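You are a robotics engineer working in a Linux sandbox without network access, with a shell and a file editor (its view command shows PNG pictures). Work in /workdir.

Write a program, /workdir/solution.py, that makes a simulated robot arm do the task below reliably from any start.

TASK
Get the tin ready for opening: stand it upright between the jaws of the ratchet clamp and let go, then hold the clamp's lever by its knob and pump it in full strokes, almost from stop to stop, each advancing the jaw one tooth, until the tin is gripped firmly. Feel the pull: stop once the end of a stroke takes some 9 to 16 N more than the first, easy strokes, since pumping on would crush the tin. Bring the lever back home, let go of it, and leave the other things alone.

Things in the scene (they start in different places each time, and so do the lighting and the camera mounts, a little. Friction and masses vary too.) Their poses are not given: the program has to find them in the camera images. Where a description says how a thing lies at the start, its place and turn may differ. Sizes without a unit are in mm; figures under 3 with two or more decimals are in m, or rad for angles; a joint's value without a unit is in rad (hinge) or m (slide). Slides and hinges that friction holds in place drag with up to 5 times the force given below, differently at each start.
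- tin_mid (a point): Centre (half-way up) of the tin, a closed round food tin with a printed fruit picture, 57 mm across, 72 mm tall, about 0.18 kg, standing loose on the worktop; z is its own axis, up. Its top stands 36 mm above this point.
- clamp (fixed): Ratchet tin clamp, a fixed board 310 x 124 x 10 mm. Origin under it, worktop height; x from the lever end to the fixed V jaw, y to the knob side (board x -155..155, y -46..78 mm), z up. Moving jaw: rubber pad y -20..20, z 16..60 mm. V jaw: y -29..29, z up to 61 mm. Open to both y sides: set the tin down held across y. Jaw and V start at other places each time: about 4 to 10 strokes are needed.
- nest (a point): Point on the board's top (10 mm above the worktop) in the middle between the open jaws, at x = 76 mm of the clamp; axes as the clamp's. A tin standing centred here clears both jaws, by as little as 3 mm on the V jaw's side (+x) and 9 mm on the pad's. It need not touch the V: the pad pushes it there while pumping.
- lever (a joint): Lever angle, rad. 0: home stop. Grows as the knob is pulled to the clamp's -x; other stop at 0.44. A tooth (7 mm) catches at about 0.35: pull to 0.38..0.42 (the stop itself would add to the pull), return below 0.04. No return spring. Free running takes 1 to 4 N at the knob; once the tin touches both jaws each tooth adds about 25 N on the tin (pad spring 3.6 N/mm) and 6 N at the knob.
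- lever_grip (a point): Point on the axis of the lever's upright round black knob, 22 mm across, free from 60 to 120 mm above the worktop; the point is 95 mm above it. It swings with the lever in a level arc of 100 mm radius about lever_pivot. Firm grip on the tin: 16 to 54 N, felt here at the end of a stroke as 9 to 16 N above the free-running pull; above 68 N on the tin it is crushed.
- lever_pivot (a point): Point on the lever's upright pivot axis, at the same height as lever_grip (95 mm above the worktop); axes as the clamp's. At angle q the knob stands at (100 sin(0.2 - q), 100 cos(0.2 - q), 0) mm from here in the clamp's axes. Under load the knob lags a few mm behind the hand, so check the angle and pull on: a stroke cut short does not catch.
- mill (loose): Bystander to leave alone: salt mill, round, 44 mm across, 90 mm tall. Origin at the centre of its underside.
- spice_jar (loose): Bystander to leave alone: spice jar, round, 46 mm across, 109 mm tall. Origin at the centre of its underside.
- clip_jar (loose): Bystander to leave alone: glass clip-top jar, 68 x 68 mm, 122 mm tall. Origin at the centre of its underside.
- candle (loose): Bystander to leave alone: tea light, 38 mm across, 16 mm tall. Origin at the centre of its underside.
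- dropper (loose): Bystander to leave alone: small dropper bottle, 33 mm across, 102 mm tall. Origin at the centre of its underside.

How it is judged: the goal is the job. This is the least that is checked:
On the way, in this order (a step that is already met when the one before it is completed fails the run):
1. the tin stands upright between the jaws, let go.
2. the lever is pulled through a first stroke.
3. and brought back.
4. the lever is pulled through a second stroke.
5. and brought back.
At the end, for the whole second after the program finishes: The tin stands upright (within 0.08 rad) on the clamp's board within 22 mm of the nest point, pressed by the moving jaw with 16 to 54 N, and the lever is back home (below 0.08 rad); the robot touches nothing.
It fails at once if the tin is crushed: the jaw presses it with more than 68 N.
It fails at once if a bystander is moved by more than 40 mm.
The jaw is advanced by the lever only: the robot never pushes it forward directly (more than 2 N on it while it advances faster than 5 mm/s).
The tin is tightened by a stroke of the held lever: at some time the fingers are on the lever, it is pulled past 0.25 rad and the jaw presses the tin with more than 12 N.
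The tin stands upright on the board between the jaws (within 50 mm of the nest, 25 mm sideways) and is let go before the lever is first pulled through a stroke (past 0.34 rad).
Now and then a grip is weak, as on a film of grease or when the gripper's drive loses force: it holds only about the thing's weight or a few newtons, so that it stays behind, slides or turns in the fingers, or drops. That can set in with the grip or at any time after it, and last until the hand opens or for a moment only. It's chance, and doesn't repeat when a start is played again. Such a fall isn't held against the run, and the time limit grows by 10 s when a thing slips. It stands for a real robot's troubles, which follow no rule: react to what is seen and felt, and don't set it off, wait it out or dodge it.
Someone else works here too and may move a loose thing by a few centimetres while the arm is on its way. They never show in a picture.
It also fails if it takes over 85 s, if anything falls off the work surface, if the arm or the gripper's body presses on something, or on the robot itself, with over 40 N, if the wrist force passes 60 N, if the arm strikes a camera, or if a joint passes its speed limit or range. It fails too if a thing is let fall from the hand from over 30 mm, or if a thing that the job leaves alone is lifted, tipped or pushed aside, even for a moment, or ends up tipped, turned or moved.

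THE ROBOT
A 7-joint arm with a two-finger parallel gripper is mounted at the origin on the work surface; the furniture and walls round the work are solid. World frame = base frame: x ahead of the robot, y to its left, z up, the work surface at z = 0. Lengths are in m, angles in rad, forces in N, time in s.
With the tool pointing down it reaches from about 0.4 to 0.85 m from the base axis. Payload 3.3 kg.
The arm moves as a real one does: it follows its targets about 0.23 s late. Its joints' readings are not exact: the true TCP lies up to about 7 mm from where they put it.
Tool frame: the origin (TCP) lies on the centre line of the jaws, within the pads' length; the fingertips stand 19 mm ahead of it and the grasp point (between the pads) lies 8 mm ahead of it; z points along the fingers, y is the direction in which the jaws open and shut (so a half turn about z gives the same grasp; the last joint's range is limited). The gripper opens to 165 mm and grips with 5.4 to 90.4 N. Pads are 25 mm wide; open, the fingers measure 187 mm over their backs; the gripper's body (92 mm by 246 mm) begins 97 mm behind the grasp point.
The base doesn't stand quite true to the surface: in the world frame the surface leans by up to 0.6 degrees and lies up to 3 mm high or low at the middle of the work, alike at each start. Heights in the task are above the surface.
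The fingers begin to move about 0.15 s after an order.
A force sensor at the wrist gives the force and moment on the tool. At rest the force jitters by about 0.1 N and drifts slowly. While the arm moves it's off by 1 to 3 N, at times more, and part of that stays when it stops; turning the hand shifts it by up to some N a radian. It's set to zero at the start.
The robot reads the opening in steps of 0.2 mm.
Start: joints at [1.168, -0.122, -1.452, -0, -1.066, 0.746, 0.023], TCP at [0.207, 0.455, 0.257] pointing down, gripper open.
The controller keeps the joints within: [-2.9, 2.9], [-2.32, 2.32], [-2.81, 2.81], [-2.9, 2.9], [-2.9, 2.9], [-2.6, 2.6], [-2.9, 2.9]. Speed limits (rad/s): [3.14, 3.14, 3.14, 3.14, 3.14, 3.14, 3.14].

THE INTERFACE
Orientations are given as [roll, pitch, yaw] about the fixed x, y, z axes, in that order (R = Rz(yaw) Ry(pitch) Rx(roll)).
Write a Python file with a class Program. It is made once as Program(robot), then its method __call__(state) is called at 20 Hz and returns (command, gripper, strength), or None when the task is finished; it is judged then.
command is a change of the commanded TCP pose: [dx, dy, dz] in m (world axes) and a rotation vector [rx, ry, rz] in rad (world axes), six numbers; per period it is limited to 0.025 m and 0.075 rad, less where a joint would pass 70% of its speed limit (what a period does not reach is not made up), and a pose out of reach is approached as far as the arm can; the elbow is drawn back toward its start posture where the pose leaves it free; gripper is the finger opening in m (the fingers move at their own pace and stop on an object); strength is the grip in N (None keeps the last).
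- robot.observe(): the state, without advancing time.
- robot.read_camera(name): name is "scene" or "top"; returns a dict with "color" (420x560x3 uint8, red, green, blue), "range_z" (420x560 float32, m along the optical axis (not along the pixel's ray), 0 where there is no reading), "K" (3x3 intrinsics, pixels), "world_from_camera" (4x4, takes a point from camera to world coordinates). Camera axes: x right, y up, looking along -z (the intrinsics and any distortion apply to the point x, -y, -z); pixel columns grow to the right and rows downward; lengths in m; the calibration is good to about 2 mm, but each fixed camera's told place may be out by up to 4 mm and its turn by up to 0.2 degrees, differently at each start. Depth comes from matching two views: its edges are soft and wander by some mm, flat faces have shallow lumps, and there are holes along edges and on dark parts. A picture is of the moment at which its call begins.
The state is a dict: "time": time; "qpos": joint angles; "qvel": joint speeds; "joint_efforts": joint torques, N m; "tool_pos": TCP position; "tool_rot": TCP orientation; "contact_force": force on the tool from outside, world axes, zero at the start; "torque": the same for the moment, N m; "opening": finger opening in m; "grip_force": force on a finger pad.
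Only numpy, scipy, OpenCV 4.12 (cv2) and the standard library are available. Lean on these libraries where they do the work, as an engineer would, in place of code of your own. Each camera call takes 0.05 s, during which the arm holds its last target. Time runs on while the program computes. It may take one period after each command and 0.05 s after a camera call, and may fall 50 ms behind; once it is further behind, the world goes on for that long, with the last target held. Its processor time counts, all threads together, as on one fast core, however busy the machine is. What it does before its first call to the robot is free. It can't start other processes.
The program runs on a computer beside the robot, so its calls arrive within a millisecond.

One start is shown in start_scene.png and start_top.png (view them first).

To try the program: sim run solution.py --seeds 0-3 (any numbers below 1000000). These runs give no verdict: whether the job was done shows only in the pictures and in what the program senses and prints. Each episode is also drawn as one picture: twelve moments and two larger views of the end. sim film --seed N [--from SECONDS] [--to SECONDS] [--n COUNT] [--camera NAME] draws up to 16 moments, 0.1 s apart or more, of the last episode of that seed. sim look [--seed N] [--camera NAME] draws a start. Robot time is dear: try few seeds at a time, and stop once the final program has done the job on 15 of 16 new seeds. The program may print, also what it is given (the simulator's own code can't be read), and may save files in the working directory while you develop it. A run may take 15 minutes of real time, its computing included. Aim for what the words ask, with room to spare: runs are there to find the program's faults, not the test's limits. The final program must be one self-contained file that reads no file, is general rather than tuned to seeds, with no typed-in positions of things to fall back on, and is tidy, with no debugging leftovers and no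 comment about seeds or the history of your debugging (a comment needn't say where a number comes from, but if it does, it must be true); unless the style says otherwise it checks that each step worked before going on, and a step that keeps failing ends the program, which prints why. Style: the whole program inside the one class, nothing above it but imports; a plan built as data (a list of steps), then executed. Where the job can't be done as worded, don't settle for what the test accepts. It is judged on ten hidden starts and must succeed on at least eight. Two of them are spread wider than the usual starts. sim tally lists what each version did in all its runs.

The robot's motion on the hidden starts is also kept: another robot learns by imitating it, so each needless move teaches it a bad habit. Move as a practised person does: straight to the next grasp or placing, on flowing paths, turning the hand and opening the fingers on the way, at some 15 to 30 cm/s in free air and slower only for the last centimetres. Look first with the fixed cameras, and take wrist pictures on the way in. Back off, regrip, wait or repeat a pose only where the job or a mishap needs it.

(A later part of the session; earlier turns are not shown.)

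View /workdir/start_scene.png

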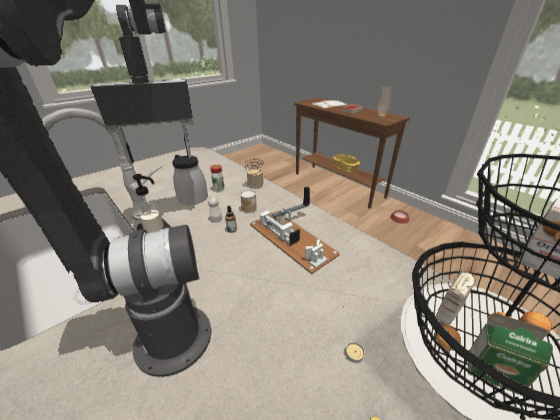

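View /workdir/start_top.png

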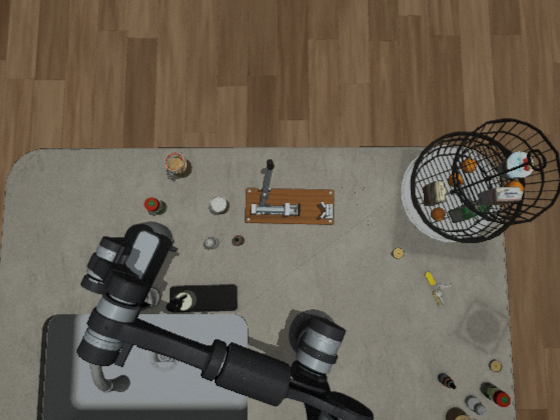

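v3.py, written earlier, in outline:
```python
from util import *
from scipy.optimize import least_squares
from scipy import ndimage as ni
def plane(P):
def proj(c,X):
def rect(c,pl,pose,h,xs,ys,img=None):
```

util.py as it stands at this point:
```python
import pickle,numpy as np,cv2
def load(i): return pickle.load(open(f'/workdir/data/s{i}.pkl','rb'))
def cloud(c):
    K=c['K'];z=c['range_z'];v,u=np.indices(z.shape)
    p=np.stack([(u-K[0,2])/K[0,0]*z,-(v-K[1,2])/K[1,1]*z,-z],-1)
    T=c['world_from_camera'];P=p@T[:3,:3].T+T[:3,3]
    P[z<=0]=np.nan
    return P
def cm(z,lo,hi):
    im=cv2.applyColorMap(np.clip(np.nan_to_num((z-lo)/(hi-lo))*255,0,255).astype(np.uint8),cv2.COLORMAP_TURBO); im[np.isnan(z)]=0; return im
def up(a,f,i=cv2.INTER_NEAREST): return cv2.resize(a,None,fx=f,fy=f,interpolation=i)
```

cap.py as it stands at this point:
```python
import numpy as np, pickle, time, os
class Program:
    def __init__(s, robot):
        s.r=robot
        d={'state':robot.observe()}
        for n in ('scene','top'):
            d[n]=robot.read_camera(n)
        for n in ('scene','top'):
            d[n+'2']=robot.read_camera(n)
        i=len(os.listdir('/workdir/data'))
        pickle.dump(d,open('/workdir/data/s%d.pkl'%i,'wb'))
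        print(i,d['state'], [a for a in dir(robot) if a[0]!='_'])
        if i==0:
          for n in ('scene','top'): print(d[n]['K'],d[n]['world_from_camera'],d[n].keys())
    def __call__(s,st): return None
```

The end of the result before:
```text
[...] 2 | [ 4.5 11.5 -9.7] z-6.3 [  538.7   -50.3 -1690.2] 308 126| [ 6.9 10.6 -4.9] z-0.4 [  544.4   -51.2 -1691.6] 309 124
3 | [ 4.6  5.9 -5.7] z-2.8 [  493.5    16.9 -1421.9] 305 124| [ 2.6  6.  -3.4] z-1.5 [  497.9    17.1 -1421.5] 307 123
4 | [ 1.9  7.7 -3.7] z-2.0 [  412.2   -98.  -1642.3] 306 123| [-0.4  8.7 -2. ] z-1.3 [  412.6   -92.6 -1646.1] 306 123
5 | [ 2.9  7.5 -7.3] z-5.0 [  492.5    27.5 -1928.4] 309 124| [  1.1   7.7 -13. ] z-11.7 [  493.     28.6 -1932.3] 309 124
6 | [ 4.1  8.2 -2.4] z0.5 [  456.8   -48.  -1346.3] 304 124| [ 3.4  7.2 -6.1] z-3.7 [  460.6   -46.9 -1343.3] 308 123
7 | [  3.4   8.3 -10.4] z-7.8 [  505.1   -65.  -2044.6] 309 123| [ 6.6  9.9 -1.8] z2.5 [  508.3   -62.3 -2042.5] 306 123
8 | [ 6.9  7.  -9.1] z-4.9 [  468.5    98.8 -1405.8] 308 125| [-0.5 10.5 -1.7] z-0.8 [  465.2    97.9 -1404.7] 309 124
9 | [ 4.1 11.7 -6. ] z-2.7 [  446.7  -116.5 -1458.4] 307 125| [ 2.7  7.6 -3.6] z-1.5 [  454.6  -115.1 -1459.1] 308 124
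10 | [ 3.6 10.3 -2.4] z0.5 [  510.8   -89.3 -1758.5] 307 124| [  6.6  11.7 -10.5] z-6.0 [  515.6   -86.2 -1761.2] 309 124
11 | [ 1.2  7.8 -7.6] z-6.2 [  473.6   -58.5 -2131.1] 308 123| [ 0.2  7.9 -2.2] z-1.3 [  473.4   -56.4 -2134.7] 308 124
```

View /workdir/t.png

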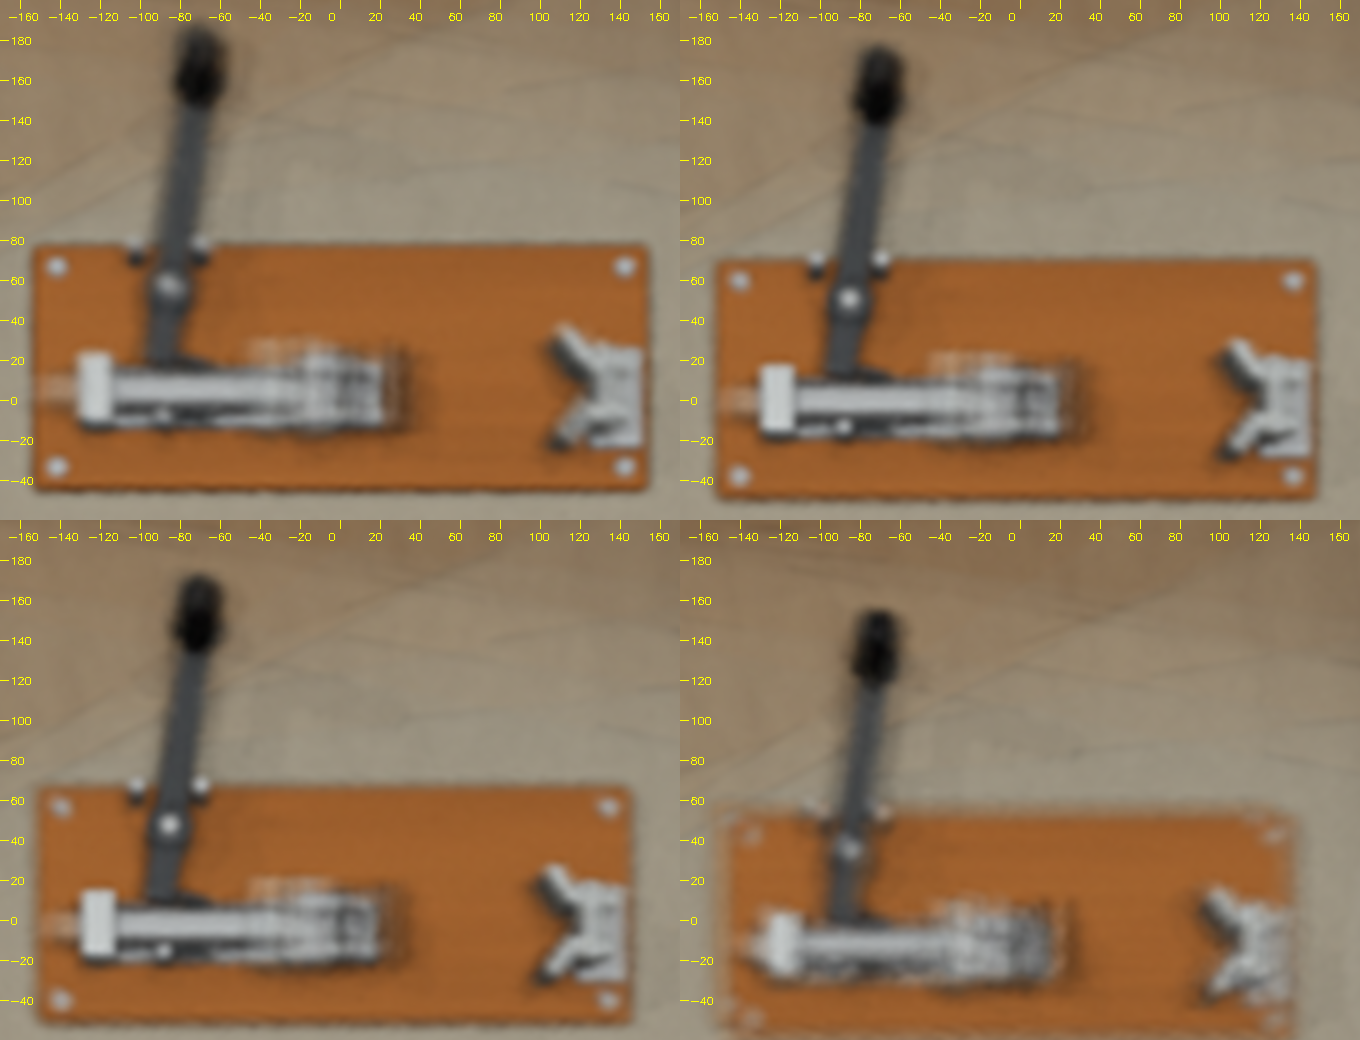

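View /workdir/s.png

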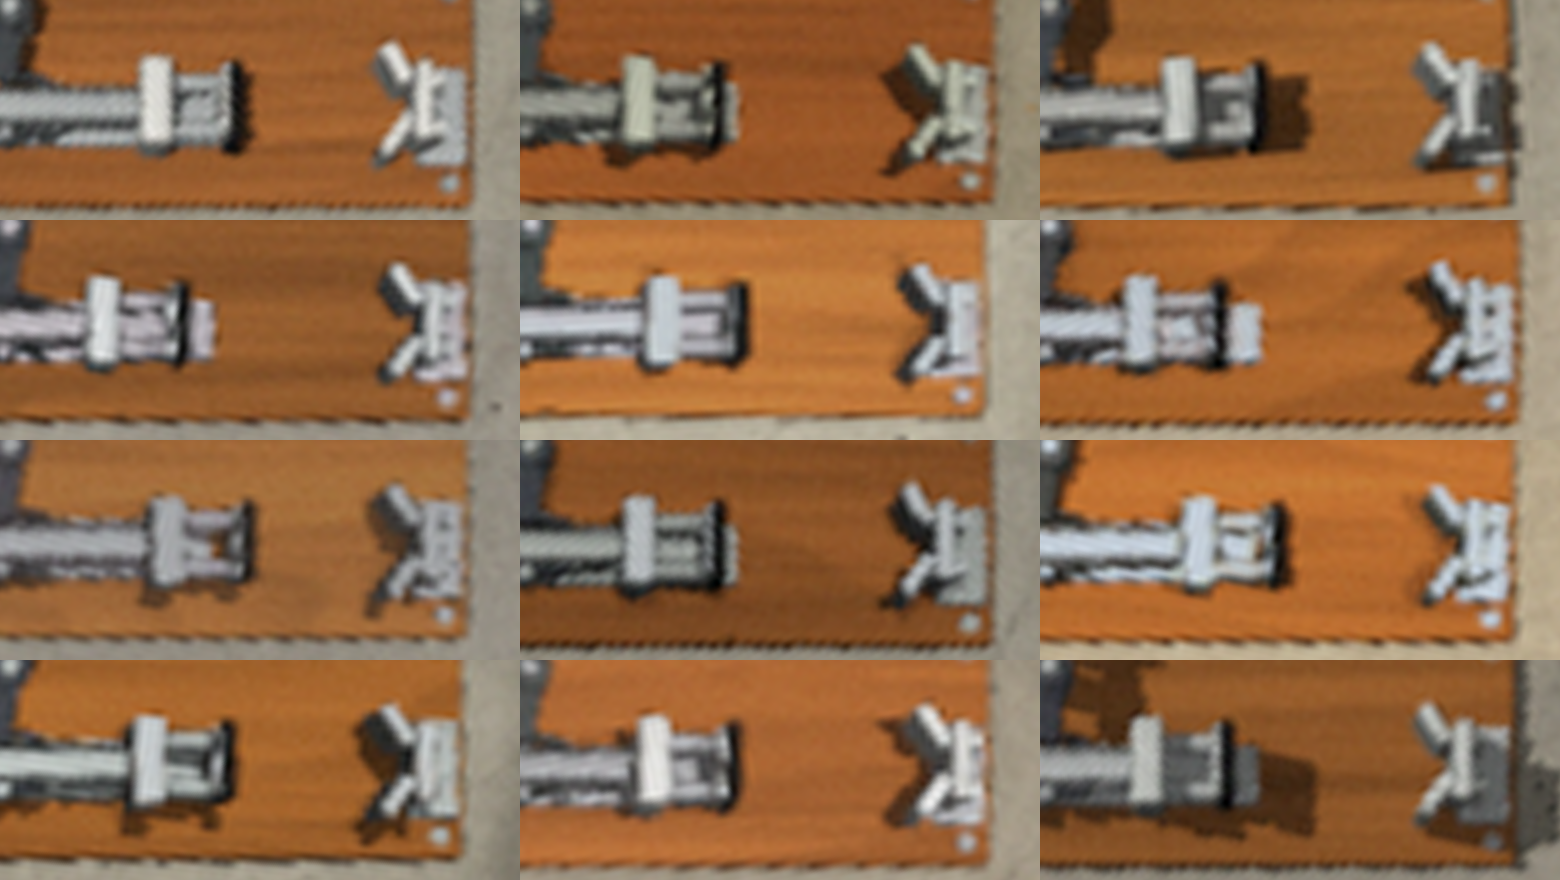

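```bash
cd /workdir; cat > v4.py <<'E'
from v3 import *
rows=[];r2=[]
for i in range(12):
    d=load(i);c=d['top'];P=cloud(c);pl=plane(P);pose,w,h=board(c,P,pl)
    xs=np.arange(-.13,-.03,.0005);ys=np.arange(.19,.03,-.0005)
    im=rect(c,pl,pose,.056,xs,ys)[...,::-1].copy()
    for q in(0,.1): cv2.line(im,(88,280),(int(88+260*np.sin(.2-q)),int(280-260*np.cos(.2-q))),(0,255,255))
    rows.append(im)
    if i<4:
        Q=np.vstack([cloud(d[n]).reshape(-1,3) for n in('top','scene','top2','scene2')]);Q=Q[np.isfinite(Q[:,0])]
        Q=Q[(Q[:,2]<.4)&(Q[:,2]>-.02)];Q=Q[np.argsort(Q[:,2])]
        G=np.full((200,350),np.nan);a=((.7-Q[:,0])/.004).astype(int);b=((.7-Q[:,1])/.004).astype(int);k=(a>=0)&(a<200)&(b>=0)&(b<350)
        G[a[k],b[k]]=Q[k,2];im=up(cm(G,0,.4),2.5)
        for y in range(-6,8): cv2.putText(im,str(y/10),(int((.7-y/10)/.0016),12),0,.4,(255,255,255));cv2.circle(im,(int((.7-y/10)/.0016),16),2,(255,255,255))
        for y in range(0,7): cv2.putText(im,str(y/10),(0,int((.7-y/10)/.0016)),0,.4,(255,255,255))
        r2.append(im)
        k=(abs(Q[:,0]-.3)<.1)&(abs(Q[:,1]-.47)<.1)&(Q[:,2]>.13)&(Q[:,2]<.23);print(np.histogram(Q[k,2],10,(.13,.23))[0],Q[k].min(0),Q[k].max(0))
cv2.imwrite('t.png',np.vstack([np.hstack(rows[:6]),np.hstack(rows[6:])]))
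cv2.imwrite('s.png',np.vstack([np.hstack(r2[:2]),np.hstack(r2[2:])]))
E
python3 v4.py
```

View /workdir/t.png

View /workdir/s.png

```text
[180 144 144 238 468  56  24  19   8  13] [0.2017466  0.4126024  0.13003274] [0.37441419 0.56985358 0.22952031]
[183 159 166 346 277  42  23  31  16  20] [0.20258625 0.41538028 0.13004462] [0.37329248 0.56987527 0.22859052]
[155 143 168 399 159  39  20  14  14  11] [0.20467307 0.41537318 0.13001098] [0.37656643 0.56993258 0.22663262]
[185 159 172 483 220  43  24  13  16   8] [0.20007909 0.41911268 0.13007984] [0.36990768 0.56997073 0.22614063]
```

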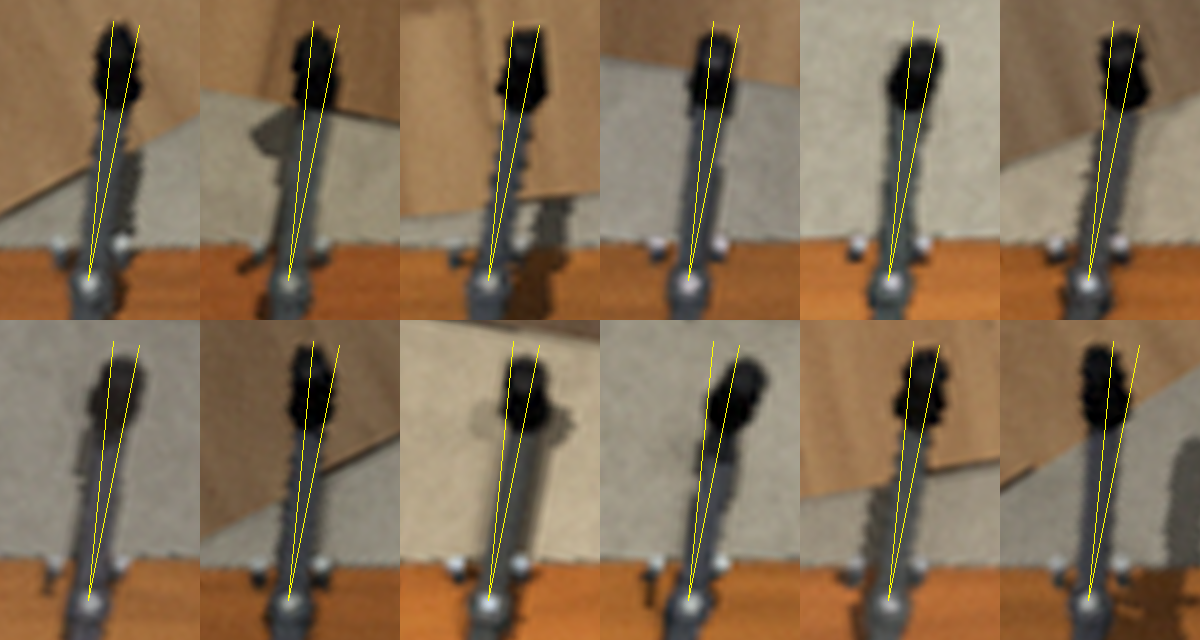

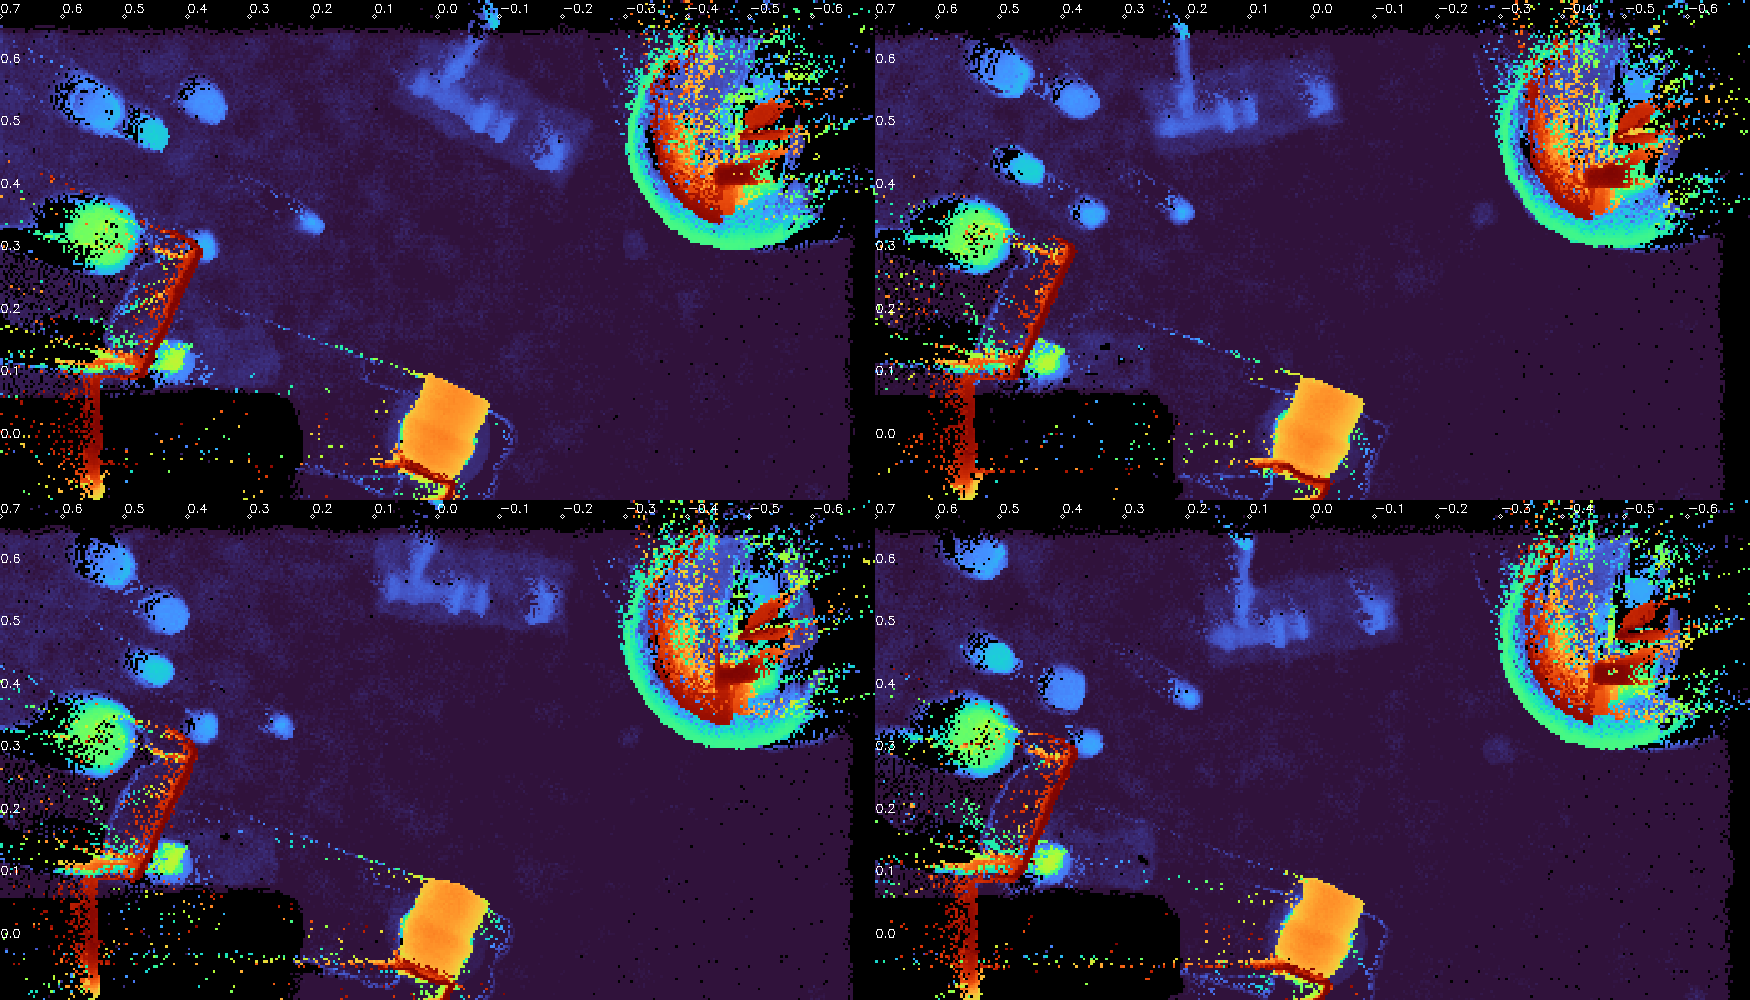

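```bash
cd /workdir; cat > per.py <<'E'
import cv2
import numpy as np
from scipy import ndimage
from scipy.optimize import least_squares
from scipy.spatial.transform import Rotation
class Per:
    TIN_R, TIN_H = 0.0285, 0.072
    BOARD_X, BOARD_Y, BOARD_TOP = (-0.155, 0.155), (-0.046, 0.078), 0.010
    @staticmethod
    def transform(T, points):
        return points @ T[:3, :3].T + T[:3, 3]

    @staticmethod
    def planar(x, y, yaw):
        T = np.eye(4)
        T[:3, :3] = Rotation.from_euler("z", yaw).as_matrix()
        T[:2, 3] = x, y
        return T

    def cloud(self, view, stride=1):
        """The view's depth image as points (NaN without a reading)."""
        K, z = view["K"], view["range_z"][::stride, ::stride]
        z = np.where(z > 0, z, np.nan)
        v, u = np.indices(z.shape) * stride
        rays = np.dstack([(u - K[0, 2]) / K[0, 0], (K[1, 2] - v) / K[1, 1], -np.ones(z.shape)])
        return self.transform(view["T"], rays * z[..., None])

    def project(self, view, points):
        """Pixel row, pixel column and depth of points."""
        p, K = self.transform(np.linalg.inv(view["T"]), points), view["K"]
        depth = -p[..., 2]
        return K[1, 2] - K[1, 1] * p[..., 1] / depth, K[0, 2] + K[0, 0] * p[..., 0] / depth, depth

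    def find_worktop(self, view):
        """Pose of a level frame on the worktop."""
        p = self.cloud(view, 3).reshape(-1, 3)
        p = p[(abs(p[:, 2]) < 0.025) & (p[:, 0] > 0.15) & (np.hypot(p[:, 0], p[:, 1]) < 0.85)]
        A, keep = np.c_[p[:, :2], np.ones(len(p))], np.ones(len(p), bool)
        for tolerance in (0.012, 0.008, 0.006, 0.006):
            a, b, c = fit = np.linalg.lstsq(A[keep], p[keep, 2], rcond=None)[0]
            keep = abs(A @ fit - p[:, 2]) < tolerance
        T = np.eye(4)
        T[:3, :3], T[2, 3] = Rotation.from_rotvec([b, -a, 0]).as_matrix(), c
        return T

    def find_board(self, view):
        """Pose of the clamp in a levelled view, from the outline of its orange board, or None."""
        rgb = view["color"].astype(np.float32)
        orange = (rgb[..., 0] - rgb[..., 2]) / (rgb.sum(2) + 20)
        p = self.cloud(view)
        mask = (orange > 0.22) & (abs(p[..., 2] - 0.012) < 0.016) & (rgb[..., 0] > 1.2 * rgb[..., 1])
        labels, count = ndimage.label(ndimage.binary_closing(mask, iterations=2))
        length, width = np.ptp(self.BOARD_X), np.ptp(self.BOARD_Y)
        eye = view["T"][:3, 3]
        for label in np.argsort(-np.bincount(labels[mask], minlength=count + 1))[:4]:
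            part = mask & (labels == label)
            if part.sum() < 200:
                break
            rays = p[part] - eye
            flat = eye[:2] + rays[:, :2] * (self.BOARD_TOP - eye[2]) / rays[:, 2:]
            centre, size, angle = cv2.minAreaRect(flat.astype(np.float32))
            if abs(max(size) - length) < 0.04 and abs(min(size) - width) < 0.03:
                yaw = np.radians(angle + (90 if size[0] < size[1] else 0))
                T = self.planar(*centre, yaw)
                # The rack and the lever make the -x half the fuller one.
                q = self.transform(np.linalg.inv(T), p.reshape(-1, 3))
                metal = (abs(q[:, 0]) < 0.11) & (abs(q[:, 1]) < 0.06) & (abs(q[:, 2] - 0.048) < 0.02)
                if np.median(q[metal, 0]) > 0:
                    T = T @ self.planar(0, 0, np.pi)
                return self.fit_outline(view, orange, T @ self.planar(0, -np.mean(self.BOARD_Y), 0))
        return None

    def fit_outline(self, view, orange, T):
        """Refine the clamp's pose T on the board's colour edges."""
        (x0, x1), (y0, y1) = self.BOARD_X, self.BOARD_Y
        xs, ys = np.linspace(x0 + 0.01, x1 - 0.01, 60), np.linspace(y0 + 0.01, y1 - 0.01, 30)
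        edge = np.array([(x, y, 0, s) for y, s in ((y0, -1), (y1, 1)) for x in xs]
                        + [(x, y, s, 0) for x, s in ((x0, -1), (x1, 1)) for y in ys])
        spot, normal = np.c_[edge[:, :2], np.zeros(len(edge))], np.c_[edge[:, 2:], np.zeros(len(edge))]
        eye = self.transform(np.linalg.inv(T), view["T"][:3, 3])
        spot[np.sum((eye - spot) * normal, 1) < 0, 2] = self.BOARD_TOP
        steps = np.linspace(-0.010, 0.010, 21)
        for _ in range(3):
            row, col, _ = self.project(view, self.transform(T, spot[:, None] + steps[:, None] * normal[:, None]))
            profile = ndimage.map_coordinates(orange, [row, col], order=1)
            inner, outer = profile[:, :3].mean(1), profile[:, -3:].mean(1)
            clear = (inner > 0.8 * np.median(inner)) & (outer < 0.4 * inner)
            share = (profile - outer[:, None])[clear] / (inner - outer)[clear, None]
            offset = np.trapezoid(np.clip(share, 0, 1), steps) + steps[0]
            n, s = normal[clear], spot[clear]
            A = np.c_[n[:, :2], s[:, 0] * n[:, 1] - s[:, 1] * n[:, 0], np.ones(len(n))]
            fit = least_squares(lambda x: A @ x - offset, np.zeros(4), lambda x: A.copy(), loss="soft_l1", f_scale=0.001).x
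            T = T @ self.planar(*fit[:3])
        self.dbg=(fit[3],clear.mean())
        return T

    def tin_samples(self):
        """Points and normals on an upright tin about its centre, and points just clear of it."""
        def rings(spec):
            return np.array([(r * np.cos(a), r * np.sin(a), z) for r, z, n in spec
                             for a in np.arange(n) * 2 * np.pi / n + 100 * z])
        r, h = self.TIN_R, self.TIN_H / 2
        side = rings([(r, z, 20) for z in (-0.02, -0.005, 0.01, 0.025)])
        lid = rings([(0.007, h, 4), (0.016, h, 10), (0.024, h, 20)])
        normals = np.r_[side * [1, 1, 0] / r, np.tile([0, 0, 1], (len(lid), 1))]
        halo = rings([(r + 0.011, h - 0.005, 20), (0.01, h + 0.018, 6)])
        return np.r_[side, lid], normals, halo

    def match_tin(self, view, centres, turn=np.eye(3)):
        """How well a tin at each of the centres explains the depth image (1 at best)."""
        skin, normals, halo = (a @ turn.T for a in self.tin_samples())
        sight = view["T"][:3, 3] - centres.mean(0)
        facing = normals @ sight / np.linalg.norm(sight)
        skin, weight = skin[facing > 0.3], facing[facing > 0.3]
        row, col, depth = self.project(view, centres[:, None] + np.r_[skin, halo])
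        seen = ndimage.map_coordinates(view["range_z"], [row, col], order=0)
        gap = np.where(seen > 0, seen - depth, -1)
        touch = np.exp(-0.5 * (gap / 0.007) ** 2)
        through = np.clip((gap - 0.010) / 0.015, 0, 1)
        n = len(skin)
        return (touch - through)[:, :n] @ weight / weight.sum() - touch[:, n:].mean(1)
E
cat > v5.py <<'E'
from util import *
from per import *
import time
p=Per();rows=[]
for i in range(12):
    d=load(i);s=f'{i}';V={};t=time.process_time()
    for n in('scene','top'):
        v=dict(d[n]);v['T']=v['world_from_camera'];L=p.find_worktop(v);v['T']=np.linalg.inv(L)@v['T'];B=p.find_board(v)
        W=L@B;s+=f' | {np.round(W[:3,3]*1e3,1)} {np.arctan2(W[1,0],W[0,0]):.3f} m{p.dbg[0]*1e3:.1f} {p.dbg[1]:.2f}'
        v['T']=np.linalg.inv(B)@v['T'];V[n]=v
    s+=f' t{time.process_time()-t:.2f}'
    g=np.stack(np.meshgrid(np.arange(.65,.2,-.003),np.arange(.65,.1,-.003),[.036],indexing='ij'),-1)[:,:,0];C=p.transform(np.linalg.inv(W),g.reshape(-1,3));C[:,2]=.036
    S=[p.match_tin(V[n],C).reshape(g.shape[:2]) for n in V];S.append((S[0]+S[1])/2)
    k=np.unravel_index(S[2].argmax(),S[2].shape);near=np.linalg.norm(g-g[k],axis=2)<.03
    for x in S:
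        w=np.clip(x-x[near].max()+.15,0,1)*near
        s+=f'\n     {np.round((g*w[...,None]).sum((0,1))[:2]/w.sum()*1e3,1)} {x[near].max():.2f} other {x[~near].max():.2f}'
    print(s);rows.append(np.hstack([cm(x,-.2,1) for x in S]))
cv2.imwrite('t.png',np.vstack([np.hstack(rows[i:i+3]) for i in range(0,12,3)]))
E
OMP_NUM_THREADS=1 python3 v5.py
```

```text
Traceback (most recent call last):
  File "/workdir/v5.py", line 9, in <module>
    W=L@B;s+=f' | {np.round(W[:3,3]*1e3,1)} {np.arctan2(W[1,0],W[0,0]):.3f} m{p.dbg[0]*1e3:.1f} {p.dbg[1]:.2f}'
      ~^~
ValueError: matmul: Input operand 1 does not have enough dimensions (has 0, gufunc core with signature (n?,k),(k,m?)->(n?,m?) requires 1)
```

```bash
cd /workdir; cat > v6.py <<'E'
from util import *
from per import *
p=Per();rows=[]
for i in range(6):
    d=load(i)
    for n in('scene','top'):
        rgb=d[n]['color'].astype(np.float32);o=(rgb[...,0]-rgb[...,2])/(rgb.sum(2)+20)
        rows.append(up(cm(o[130:310,200:400],0,.5),2))
cv2.imwrite('t.png',np.vstack([np.hstack(rows[i:i+4]) for i in range(0,12,4)]))
E
python3 v6.py
```

View /workdir/t.png

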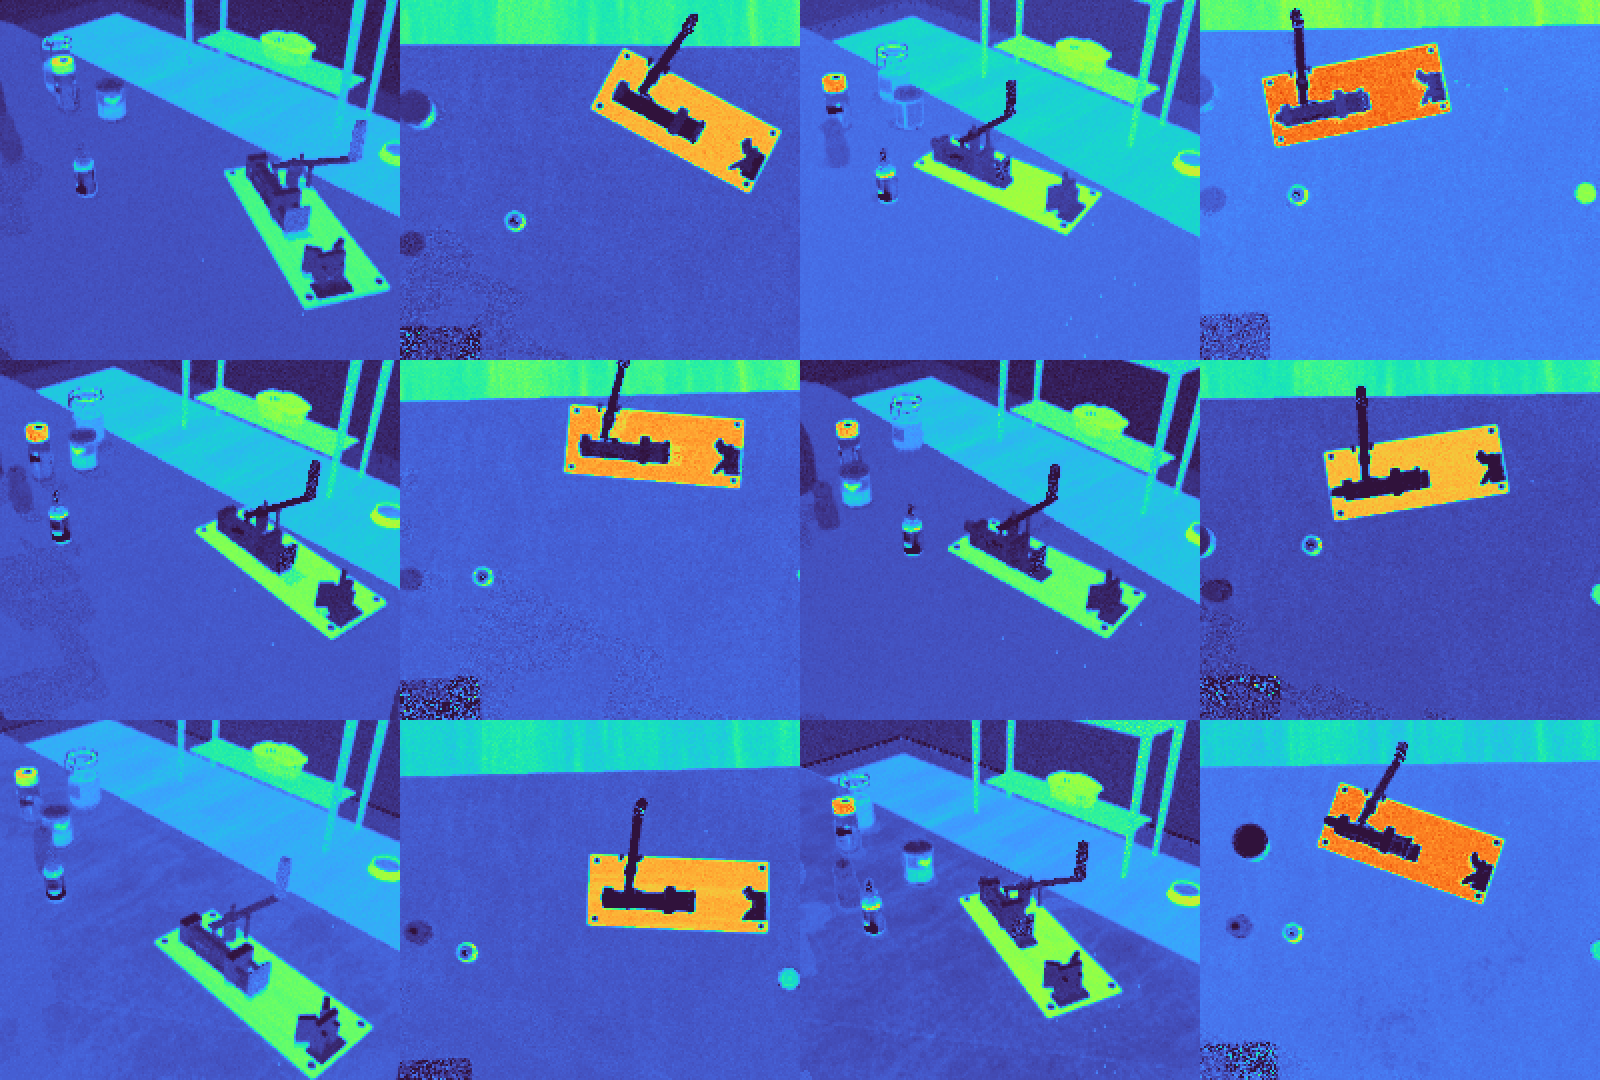

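```bash
cd /workdir; python3 - <<'E'
s=open('per.py').read()
s=s.replace('''        rgb = view["color"].astype(np.float32)
        orange = (rgb[..., 0] - rgb[..., 2]) / (rgb.sum(2) + 20)
        p = self.cloud(view)
        mask = (orange > 0.22) & (abs(p[..., 2] - 0.012) < 0.016) & (rgb[..., 0] > 1.2 * rgb[..., 1])
''','''        orange, p = self.orangeness(view), self.cloud(view)
        low = abs(p[..., 2] - 0.010) < 0.018
        mask = low & (orange > np.median(orange[low]) + 0.16)
''')
s=s.replace('self.fit_outline(view, orange, T @','self.fit_outline(view, T @').replace('def fit_outline(self, view, orange, T)','def fit_outline(self, view, T)')
s=s.replace('''        steps = np.linspace(-0.010, 0.010, 21)
        for _ in range(3):
''','''        orange = self.orangeness(view)
        for reach in (0.02, 0.013, 0.009, 0.009):
            steps = np.linspace(-reach, reach, 21)
''')
s=s.replace('''    def find_board(''','''    @staticmethod
    def orangeness(view):
        rgb = view["color"].astype(np.float32)
        return (rgb[..., 0] - rgb[..., 2]) / (rgb.sum(2) + 20)

    def find_board(''').replace("0.8 * np.median(inner)) & (outer < 0.4 * inner)","0.8 * np.percentile(inner, 75)) & (outer < 0.5 * inner)")
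open('per.py','w').write(s)
s=open('v5.py').read()
s=s.replace("for n in('scene','top'):","for n in('top','scene'):").replace("B=p.find_board(v)","B=p.find_board(v) if n=='top' else p.fit_outline(v,B)")
open('v5.py','w').write(s)
E
OMP_NUM_THREADS=1 python3 v5.py
```

View /workdir/t.png

```text
0 | [ 5.076e+02 -7.910e+01 -1.000e-01] -2.064 m-1.6 0.76 | [505.8 -80.5  -3.6] -2.065 m-2.4 0.77 t0.09
     [527.4 369.2] 0.34 other 0.55
     [531.4 370.2] 0.32 other 0.42
     [529.2 370. ] 0.31 other 0.30
1 | [515.8 110.6  -0.7] -1.386 m-1.5 0.76 | [524.  106.7  -5.4] -1.385 m-2.8 0.69 t0.08
     [585.3 477.1] 0.53 other 0.26
     [584.  481.7] 0.25 other 0.43
     [584.3 478. ] 0.39 other 0.22
2 | [545.  -50.7  -1.7] -1.692 m-1.4 0.77 | [543.5 -47.6  -7.6] -1.691 m-2.7 0.67 t0.07
     [513.5 429.2] 0.57 other 0.48
     [514.1 434.3] 0.42 other 0.41
     [513.7 431.8] 0.44 other 0.33
3 | [498.1  17.6  -1.9] -1.421 m-1.4 0.73 | [498.2  19.9  -3.3] -1.422 m-3.2 0.72 t0.06
     [394.8 393. ] 0.67 other 0.45
     [395.8 396.9] 0.38 other 0.44
     [395.3 395.3] 0.50 other 0.43
4 | [412.5 -93.4  -3. ] -1.646 m-1.5 0.78 | [415.7 -95.8  -3.7] -1.642 m-2.8 0.76 t0.06
     [572.4 493. ] 0.53 other 0.38
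     [567.6 496.5] 0.42 other 0.43
     [570.6 494.6] 0.43 other 0.29
5 | [493.5  29.1 -12.3] -1.932 m-1.3 0.71 | [497.1  31.9  -5.5] -1.927 m-2.3 0.76 t0.08
     [505.5 302.8] 0.56 other 0.39
     [508.2 303. ] 0.29 other 0.42
     [506.7 302.8] 0.41 other 0.24
6 | [461.  -46.8  -4.9] -1.345 m-1.0 0.77 | [460.9 -45.8  -0.8] -1.346 m-2.9 0.65 t0.06
     [587.7 512.6] 0.53 other 0.46
     [583.1 513.6] 0.45 other 0.45
     [585.3 513.4] 0.45 other 0.41
7 | [509.  -62.5   0.9] -2.042 m-1.8 0.74 | [510.1 -61.6  -9.1] -2.046 m-2.3 0.76 t0.08
     [540.7 481.2] 0.48 other 0.23
     [539.  485.3] 0.54 other 0.61
     [539.6 483.8] 0.46 other 0.33
8 | [465.3  98.4  -0.9] -1.405 m-1.3 0.77 | [473.5 101.8  -5.1] -1.405 m-2.5 0.67 t0.08
     [542.5 464.9] 0.51 other 0.61
     [540.  466.2] 0.47 other 0.41
     [540.9 465.6] 0.45 other 0.39
9 | [ 454.9 -115.4   -3.5] -1.458 m-1.3 0.76 | [ 451.2 -115.3   -5.4] -1.458 m-2.5 0.64 t0.08
     [559.7 539.6] 0.65 other 0.37
     [553.7 547.8] 0.56 other 0.57
     [557.1 543.9] 0.49 other 0.36
10 | [516.1 -85.8  -8. ] -1.760 m-1.3 0.77 | [516.5 -86.9  -1.4] -1.761 m-2.9 0.76 t0.07
     [558.6 480.6] 0.54 other 0.48
     [550.3 475.8] 0.45 other 0.42
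     [553.4 476.1] 0.48 other 0.39
11 | [473.8 -56.4  -2.5] -2.133 m-1.5 0.74 | [478.  -55.1  -7.4] -2.130 m-2.1 0.76 t0.07
     [577.6 503.7] 0.51 other 0.23
     [577.4 508.4] 0.45 other 0.48
     [577.7 506.4] 0.43 other 0.35
```

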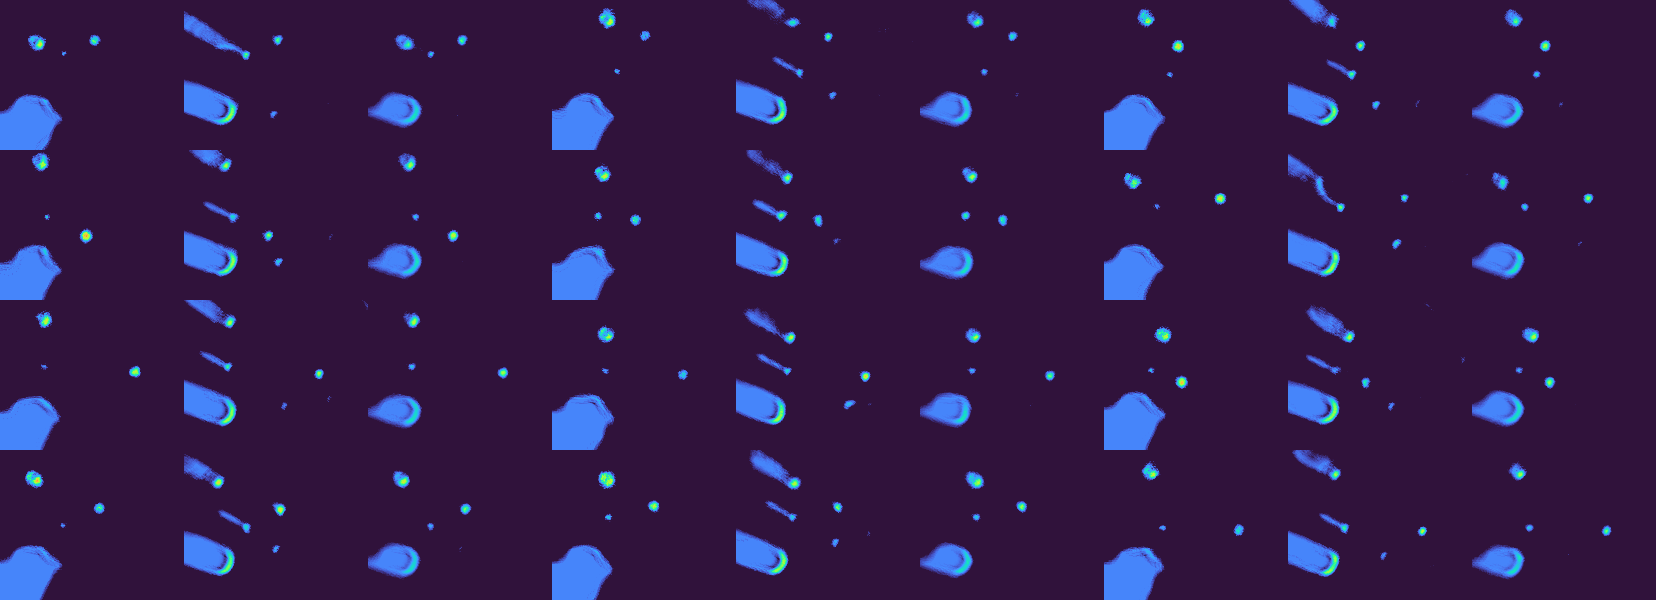

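```bash
cd /workdir; cat > v6.py <<'E'
from util import *
from per import *
p=Per();rows=[]
tin={0:(.529,.37),2:(.5137,.4318),3:(.395,.395),5:(.5067,.3028),8:None,4:None,9:None,10:None}
uv={4:(188,215),8:(187,224),9:(213,196),10:(205,197),0:(207,184),2:(186,187),3:(186,220),5:(225,191)}
for i in uv:
    d=load(i);V={}
    for n in('top','scene'):
        v=dict(d[n]);v['T']=v['world_from_camera'];L=p.find_worktop(v);v['T']=np.linalg.inv(L)@v['T'];V[n]=v
    u,w=uv[i];c=np.nanmean(p.cloud(V['top'])[w-2:w+3,u-2:u+3].reshape(-1,3),0);print(c);c[2]=.04;r=[]
    for n in V:
        a,b,_=p.project(V[n],c);a=int(a);b=int(b);sl=np.s_[a-18:a+18,b-18:b+18]
        r+=[up(V[n]['color'][sl][...,::-1],6),up(cm(p.cloud(V[n])[sl][...,2],0,.11),6)]
    rows.append(np.hstack(r))
cv2.imwrite('t.png',np.vstack([np.hstack(rows[i:i+2]) for i in range(0,8,2)]))
E
python3 v6.py
```

View /workdir/t.png

```text
[0.44218761 0.40562389 0.06676115]
[0.39773917 0.41292093 0.07099471]
[0.47870697 0.35577535 0.06724658]
[0.47857048 0.34505881 0.06870157]
[0.52793047 0.36865117 0.06873146]
[0.51343639 0.42808796 0.07140431]
[0.40002759 0.44669404 0.00124654]
[0.50345053 0.29789104 0.06642719]
```

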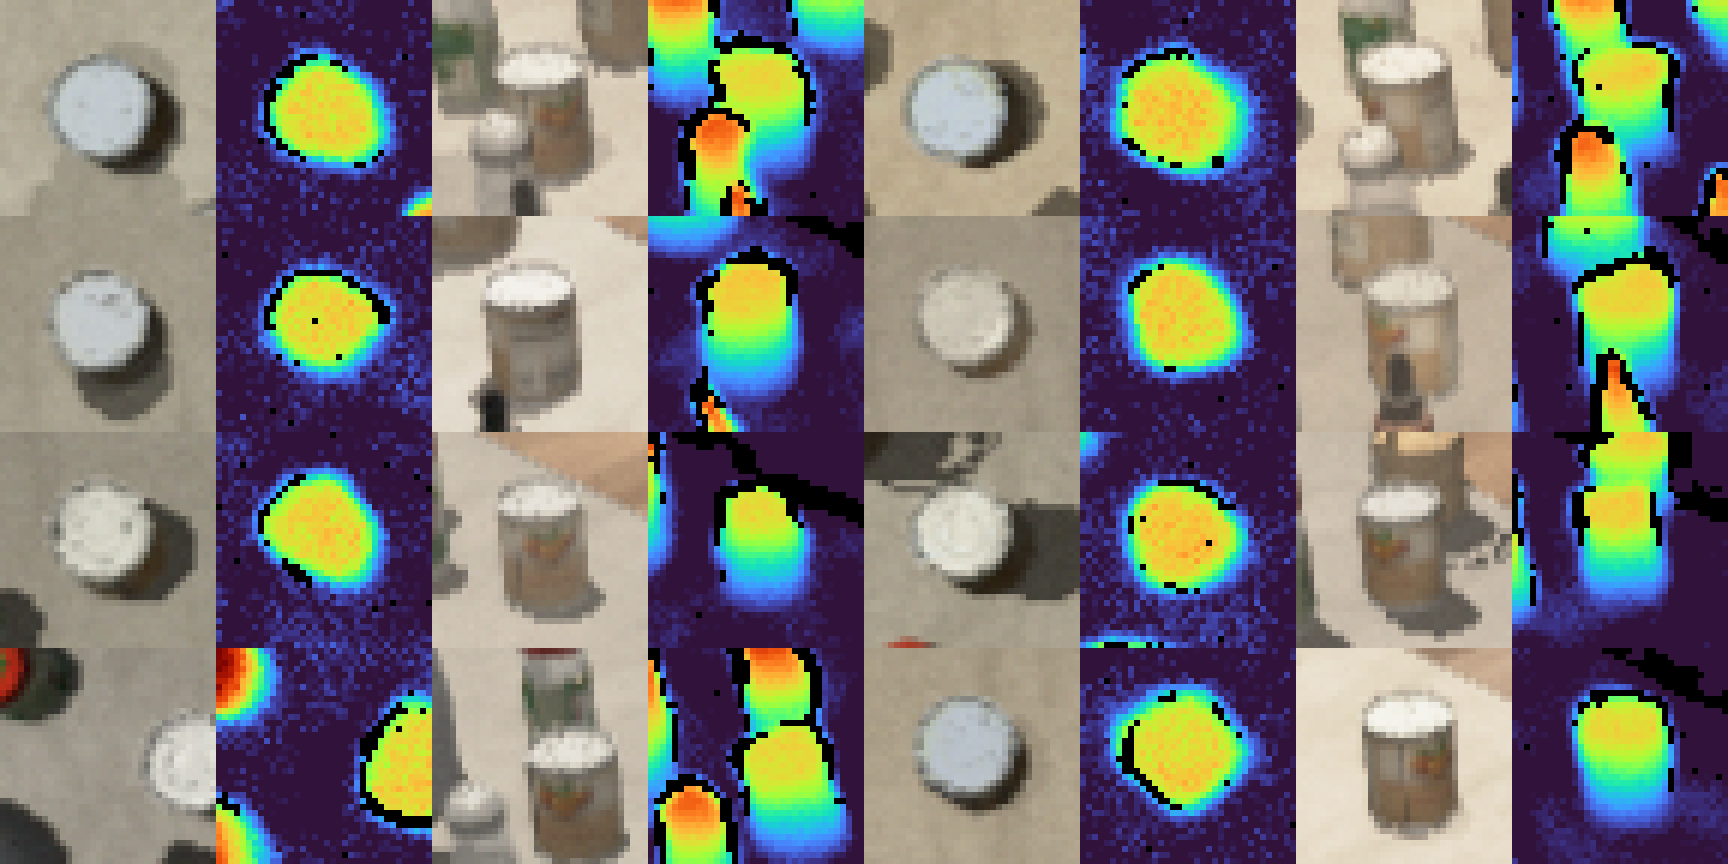

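```bash
cd /workdir; python3 - <<'E'
s=open('per.py').read()
s=s[:s.index('    def tin_samples')].replace('class Per:','class Program:').replace("        self.dbg=(fit[3],clear.mean())\n","")
s+='''
    def look(self, name):
        view = dict(self.robot.read_camera(name))
        view["T"] = self.mounts.get(name, view["world_from_camera"])
        return view

    @staticmethod
    def rings(*spec):
        return np.array([(r * np.cos(a), r * np.sin(a), z) for r, z, n in spec
                         for a in np.arange(n) * 2 * np.pi / n + 100 * z])

    def match_tin(self, view, centres, turn=np.eye(3)):
        """How well a tin at each of the centres explains the depth image and the pale lid (1 at best)."""
        r, h = self.TIN_R, self.TIN_H / 2
        side = self.rings(*[(r, z, 16) for z in (-0.02, -0.005, 0.01, 0.025)])
        lid = self.rings((0.007, h, 4), (0.016, h, 10), (0.024, h, 16))
        skin = np.r_[side, lid] @ turn.T
        normals = np.r_[side * [1, 1, 0] / r, np.tile([0, 0, 1], (len(lid), 1))] @ turn.T
        sight = view["T"][:3, 3] - centres.mean(0)
        facing = normals @ sight / np.linalg.norm(sight)
        shown = facing > 0.3
        on_lid = (np.arange(len(skin)) >= len(side))[shown]
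        row, col, depth = self.project(view, centres[:, None] + skin[shown])
        seen = ndimage.map_coordinates(view["range_z"], [row, col], order=0)
        gap = np.where(seen > 0, seen - depth, -1)
        touch = np.exp(-0.5 * (gap / 0.008) ** 2)
        tint = ndimage.map_coordinates(self.orangeness(view), [row[:, on_lid], col[:, on_lid]], order=0)
        touch[:, on_lid] *= np.clip((self.worktop_tint + 0.04 - tint) / 0.03, -1, 1)
        through = np.clip((gap - 0.012) / 0.02, 0, 1)
        return (touch - through) @ facing[shown] / facing[shown].sum()

    def match_outline(self, view, centres):
        """Colour contrast along the outline of an upright tin at each of the centres (1 at best)."""
        r, h = self.TIN_R, self.TIN_H / 2
        sight = view["T"][:3, 3] - centres.mean(0)
        rim = self.rings((r, h, 24))
        across = np.cross([0, 0, 1], sight)
        sides = np.array([s * r * across / np.linalg.norm(across) + [0, 0, z]
                          for s in (-1, 1) for z in np.linspace(-0.03, 0.025, 10)])
        edge = np.r_[rim, sides] if np.hypot(*sight[:2]) > 0.6 * sight[2] else rim
        step = edge * [1, 1, 0] / r * 0.003
        colours = []
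        for points in (edge - step, edge + step):
            row, col, _ = self.project(view, centres[:, None] + points)
            colours.append(cv2.remap(view["color"], col.astype(np.float32), row.astype(np.float32), cv2.INTER_LINEAR).astype(np.float32))
        contrast = np.linalg.norm(colours[0] - colours[1], axis=2)
        return (contrast / (contrast + 50)).mean(1)

    @staticmethod
    def grid(centre, reach, step):
        axes = [np.arange(-round(r / step), round(r / step) + 1) * step for r in reach]
        return centre + np.stack(np.meshgrid(*axes), -1).reshape(-1, 3)

    def refine_tin(self, views, centre, reach=(0.008, 0.008, 0)):
        spots = self.grid(centre, reach, 0.002 if reach[2] else 0.001)
        fit = np.mean([self.match_tin(v, spots) for v in views], 0)
        score = fit + np.mean([self.match_outline(v, spots) for v in views], 0) * 2
        weight = np.clip(score - score.max() + 0.05, 0, 1)
        return weight @ spots / weight.sum(), fit[score.argmax()]
'''
open('per2.py','w').write(s)
E
cat > v5.py <<'E'
from util import *
from per2 import *
import time
p=Program();rows=[]
for i in range(12):
    d=load(i);s=f'{i}';V={};t=time.process_time()
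    for n in('top','scene'):
        v=dict(d[n]);v['T']=v['world_from_camera'];L=p.find_worktop(v);v['T']=np.linalg.inv(L)@v['T'];B=p.find_board(v) if n=='top' else p.fit_outline(v,B)
        W=L@B
        v['T']=np.linalg.inv(B)@v['T'];V[n]=v
        v['tint']=np.median(p.orangeness(v)[abs(p.cloud(v)[...,2])<.008])
    g=np.stack(np.meshgrid(np.arange(.65,.2,-.003),np.arange(.65,.1,-.003),[.036],indexing='ij'),-1)[:,:,0];C=p.transform(np.linalg.inv(W),g.reshape(-1,3));C[:,2]=.036
    S=[]
    for n in V: p.worktop_tint=V[n]['tint'];S.append(p.match_tin(V[n],C).reshape(g.shape[:2]))
    S.append((S[0]+S[1])/2)
    k=np.unravel_index(S[2].argmax(),S[2].shape);near=np.linalg.norm(g-g[k],axis=2)<.03
    for x,n in zip(S,V):
        p.worktop_tint=V[n]['tint'];t=time.process_time();c,f=p.refine_tin([V[n]],C[S[2].argmax()]);t=time.process_time()-t
        s+=f' | {p.worktop_tint:.2f} {np.round(c[:2]*1e3,1)} {f:.2f} {x[near].max():.2f} other {x[~near].max():.2f} t{t:.3f}'
    print(s,f'{S[2].max():.2f} {S[2][~near].max():.2f}')
E
OMP_NUM_THREADS=1 python3 v5.py
```

```text
0 | 0.05 [-406.2 -191.8] 0.49 0.49 other 0.16 t0.012 | 0.04 [-410.4 -192.9] 0.43 0.44 other 0.59 t0.011 0.41 0.30
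1 | 0.08 [-259.2   65.1] 0.33 0.31 other 0.14 t0.013 | 0.06 [-260.2   65.4] 0.41 0.41 other 0.60 t0.012 0.31 0.30
2 | 0.06 [-470.6  -85.2] 0.68 0.71 other 0.12 t0.010 | 0.05 [-474.5  -89.2] 0.54 0.55 other 0.59 t0.011 0.59 0.30
3 | 0.04 [-385.5  -50.1] 0.70 0.68 other 0.17 t0.011 | 0.04 [-389.4  -46.3] 0.49 0.52 other 0.57 t0.011 0.58 0.31
4 | 0.05 [-500.5   -6.3] 0.42 0.43 other 0.19 t0.012 | 0.05 [-503.8   -8. ] 0.35 0.34 other 0.57 t0.011 0.38 0.28
5 | 0.07 [-256.6  -87.7] 0.66 0.66 other 0.10 t0.011 | 0.05 [-258.2  -82.4] 0.42 0.37 other 0.59 t0.011 0.48 0.29
6 | 0.04 [-289.3   38.9] 0.62 0.62 other 0.13 t0.011 | 0.04 [-292.4   37.5] 0.55 0.54 other 0.57 t0.010 0.58 0.28
7 | 0.05 [-242.7 -225.1] 0.29 0.33 other 0.14 t0.011 | 0.05 [-249.2 -225.1] 0.65 0.64 other 0.56 t0.012 0.44 0.28
8 | 0.09 [-323.6  -17.6] 0.73 0.70 other 0.12 t0.011 | 0.07 [-326.8  -15. ] 0.35 0.32 other 0.60 t0.011 0.51 0.30
9 | 0.05 [-464.9   78.4] 0.44 0.48 other 0.12 t0.010 | 0.04 [-473.2   75.1] 0.72 0.67 other 0.58 t0.011 0.50 0.29
10 | 0.06 [-415.5 -113.7] 0.62 0.62 other 0.12 t0.011 | 0.06 [-417.8 -117.7] 0.45 0.48 other 0.59 t0.012 0.52 0.29
11 | 0.05 [-221.  -217.6] 0.42 0.35 other 0.14 t0.012 | 0.05 [-220.5 -219.2] 0.55 0.57 other 0.54 t0.013 0.45 0.27
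```

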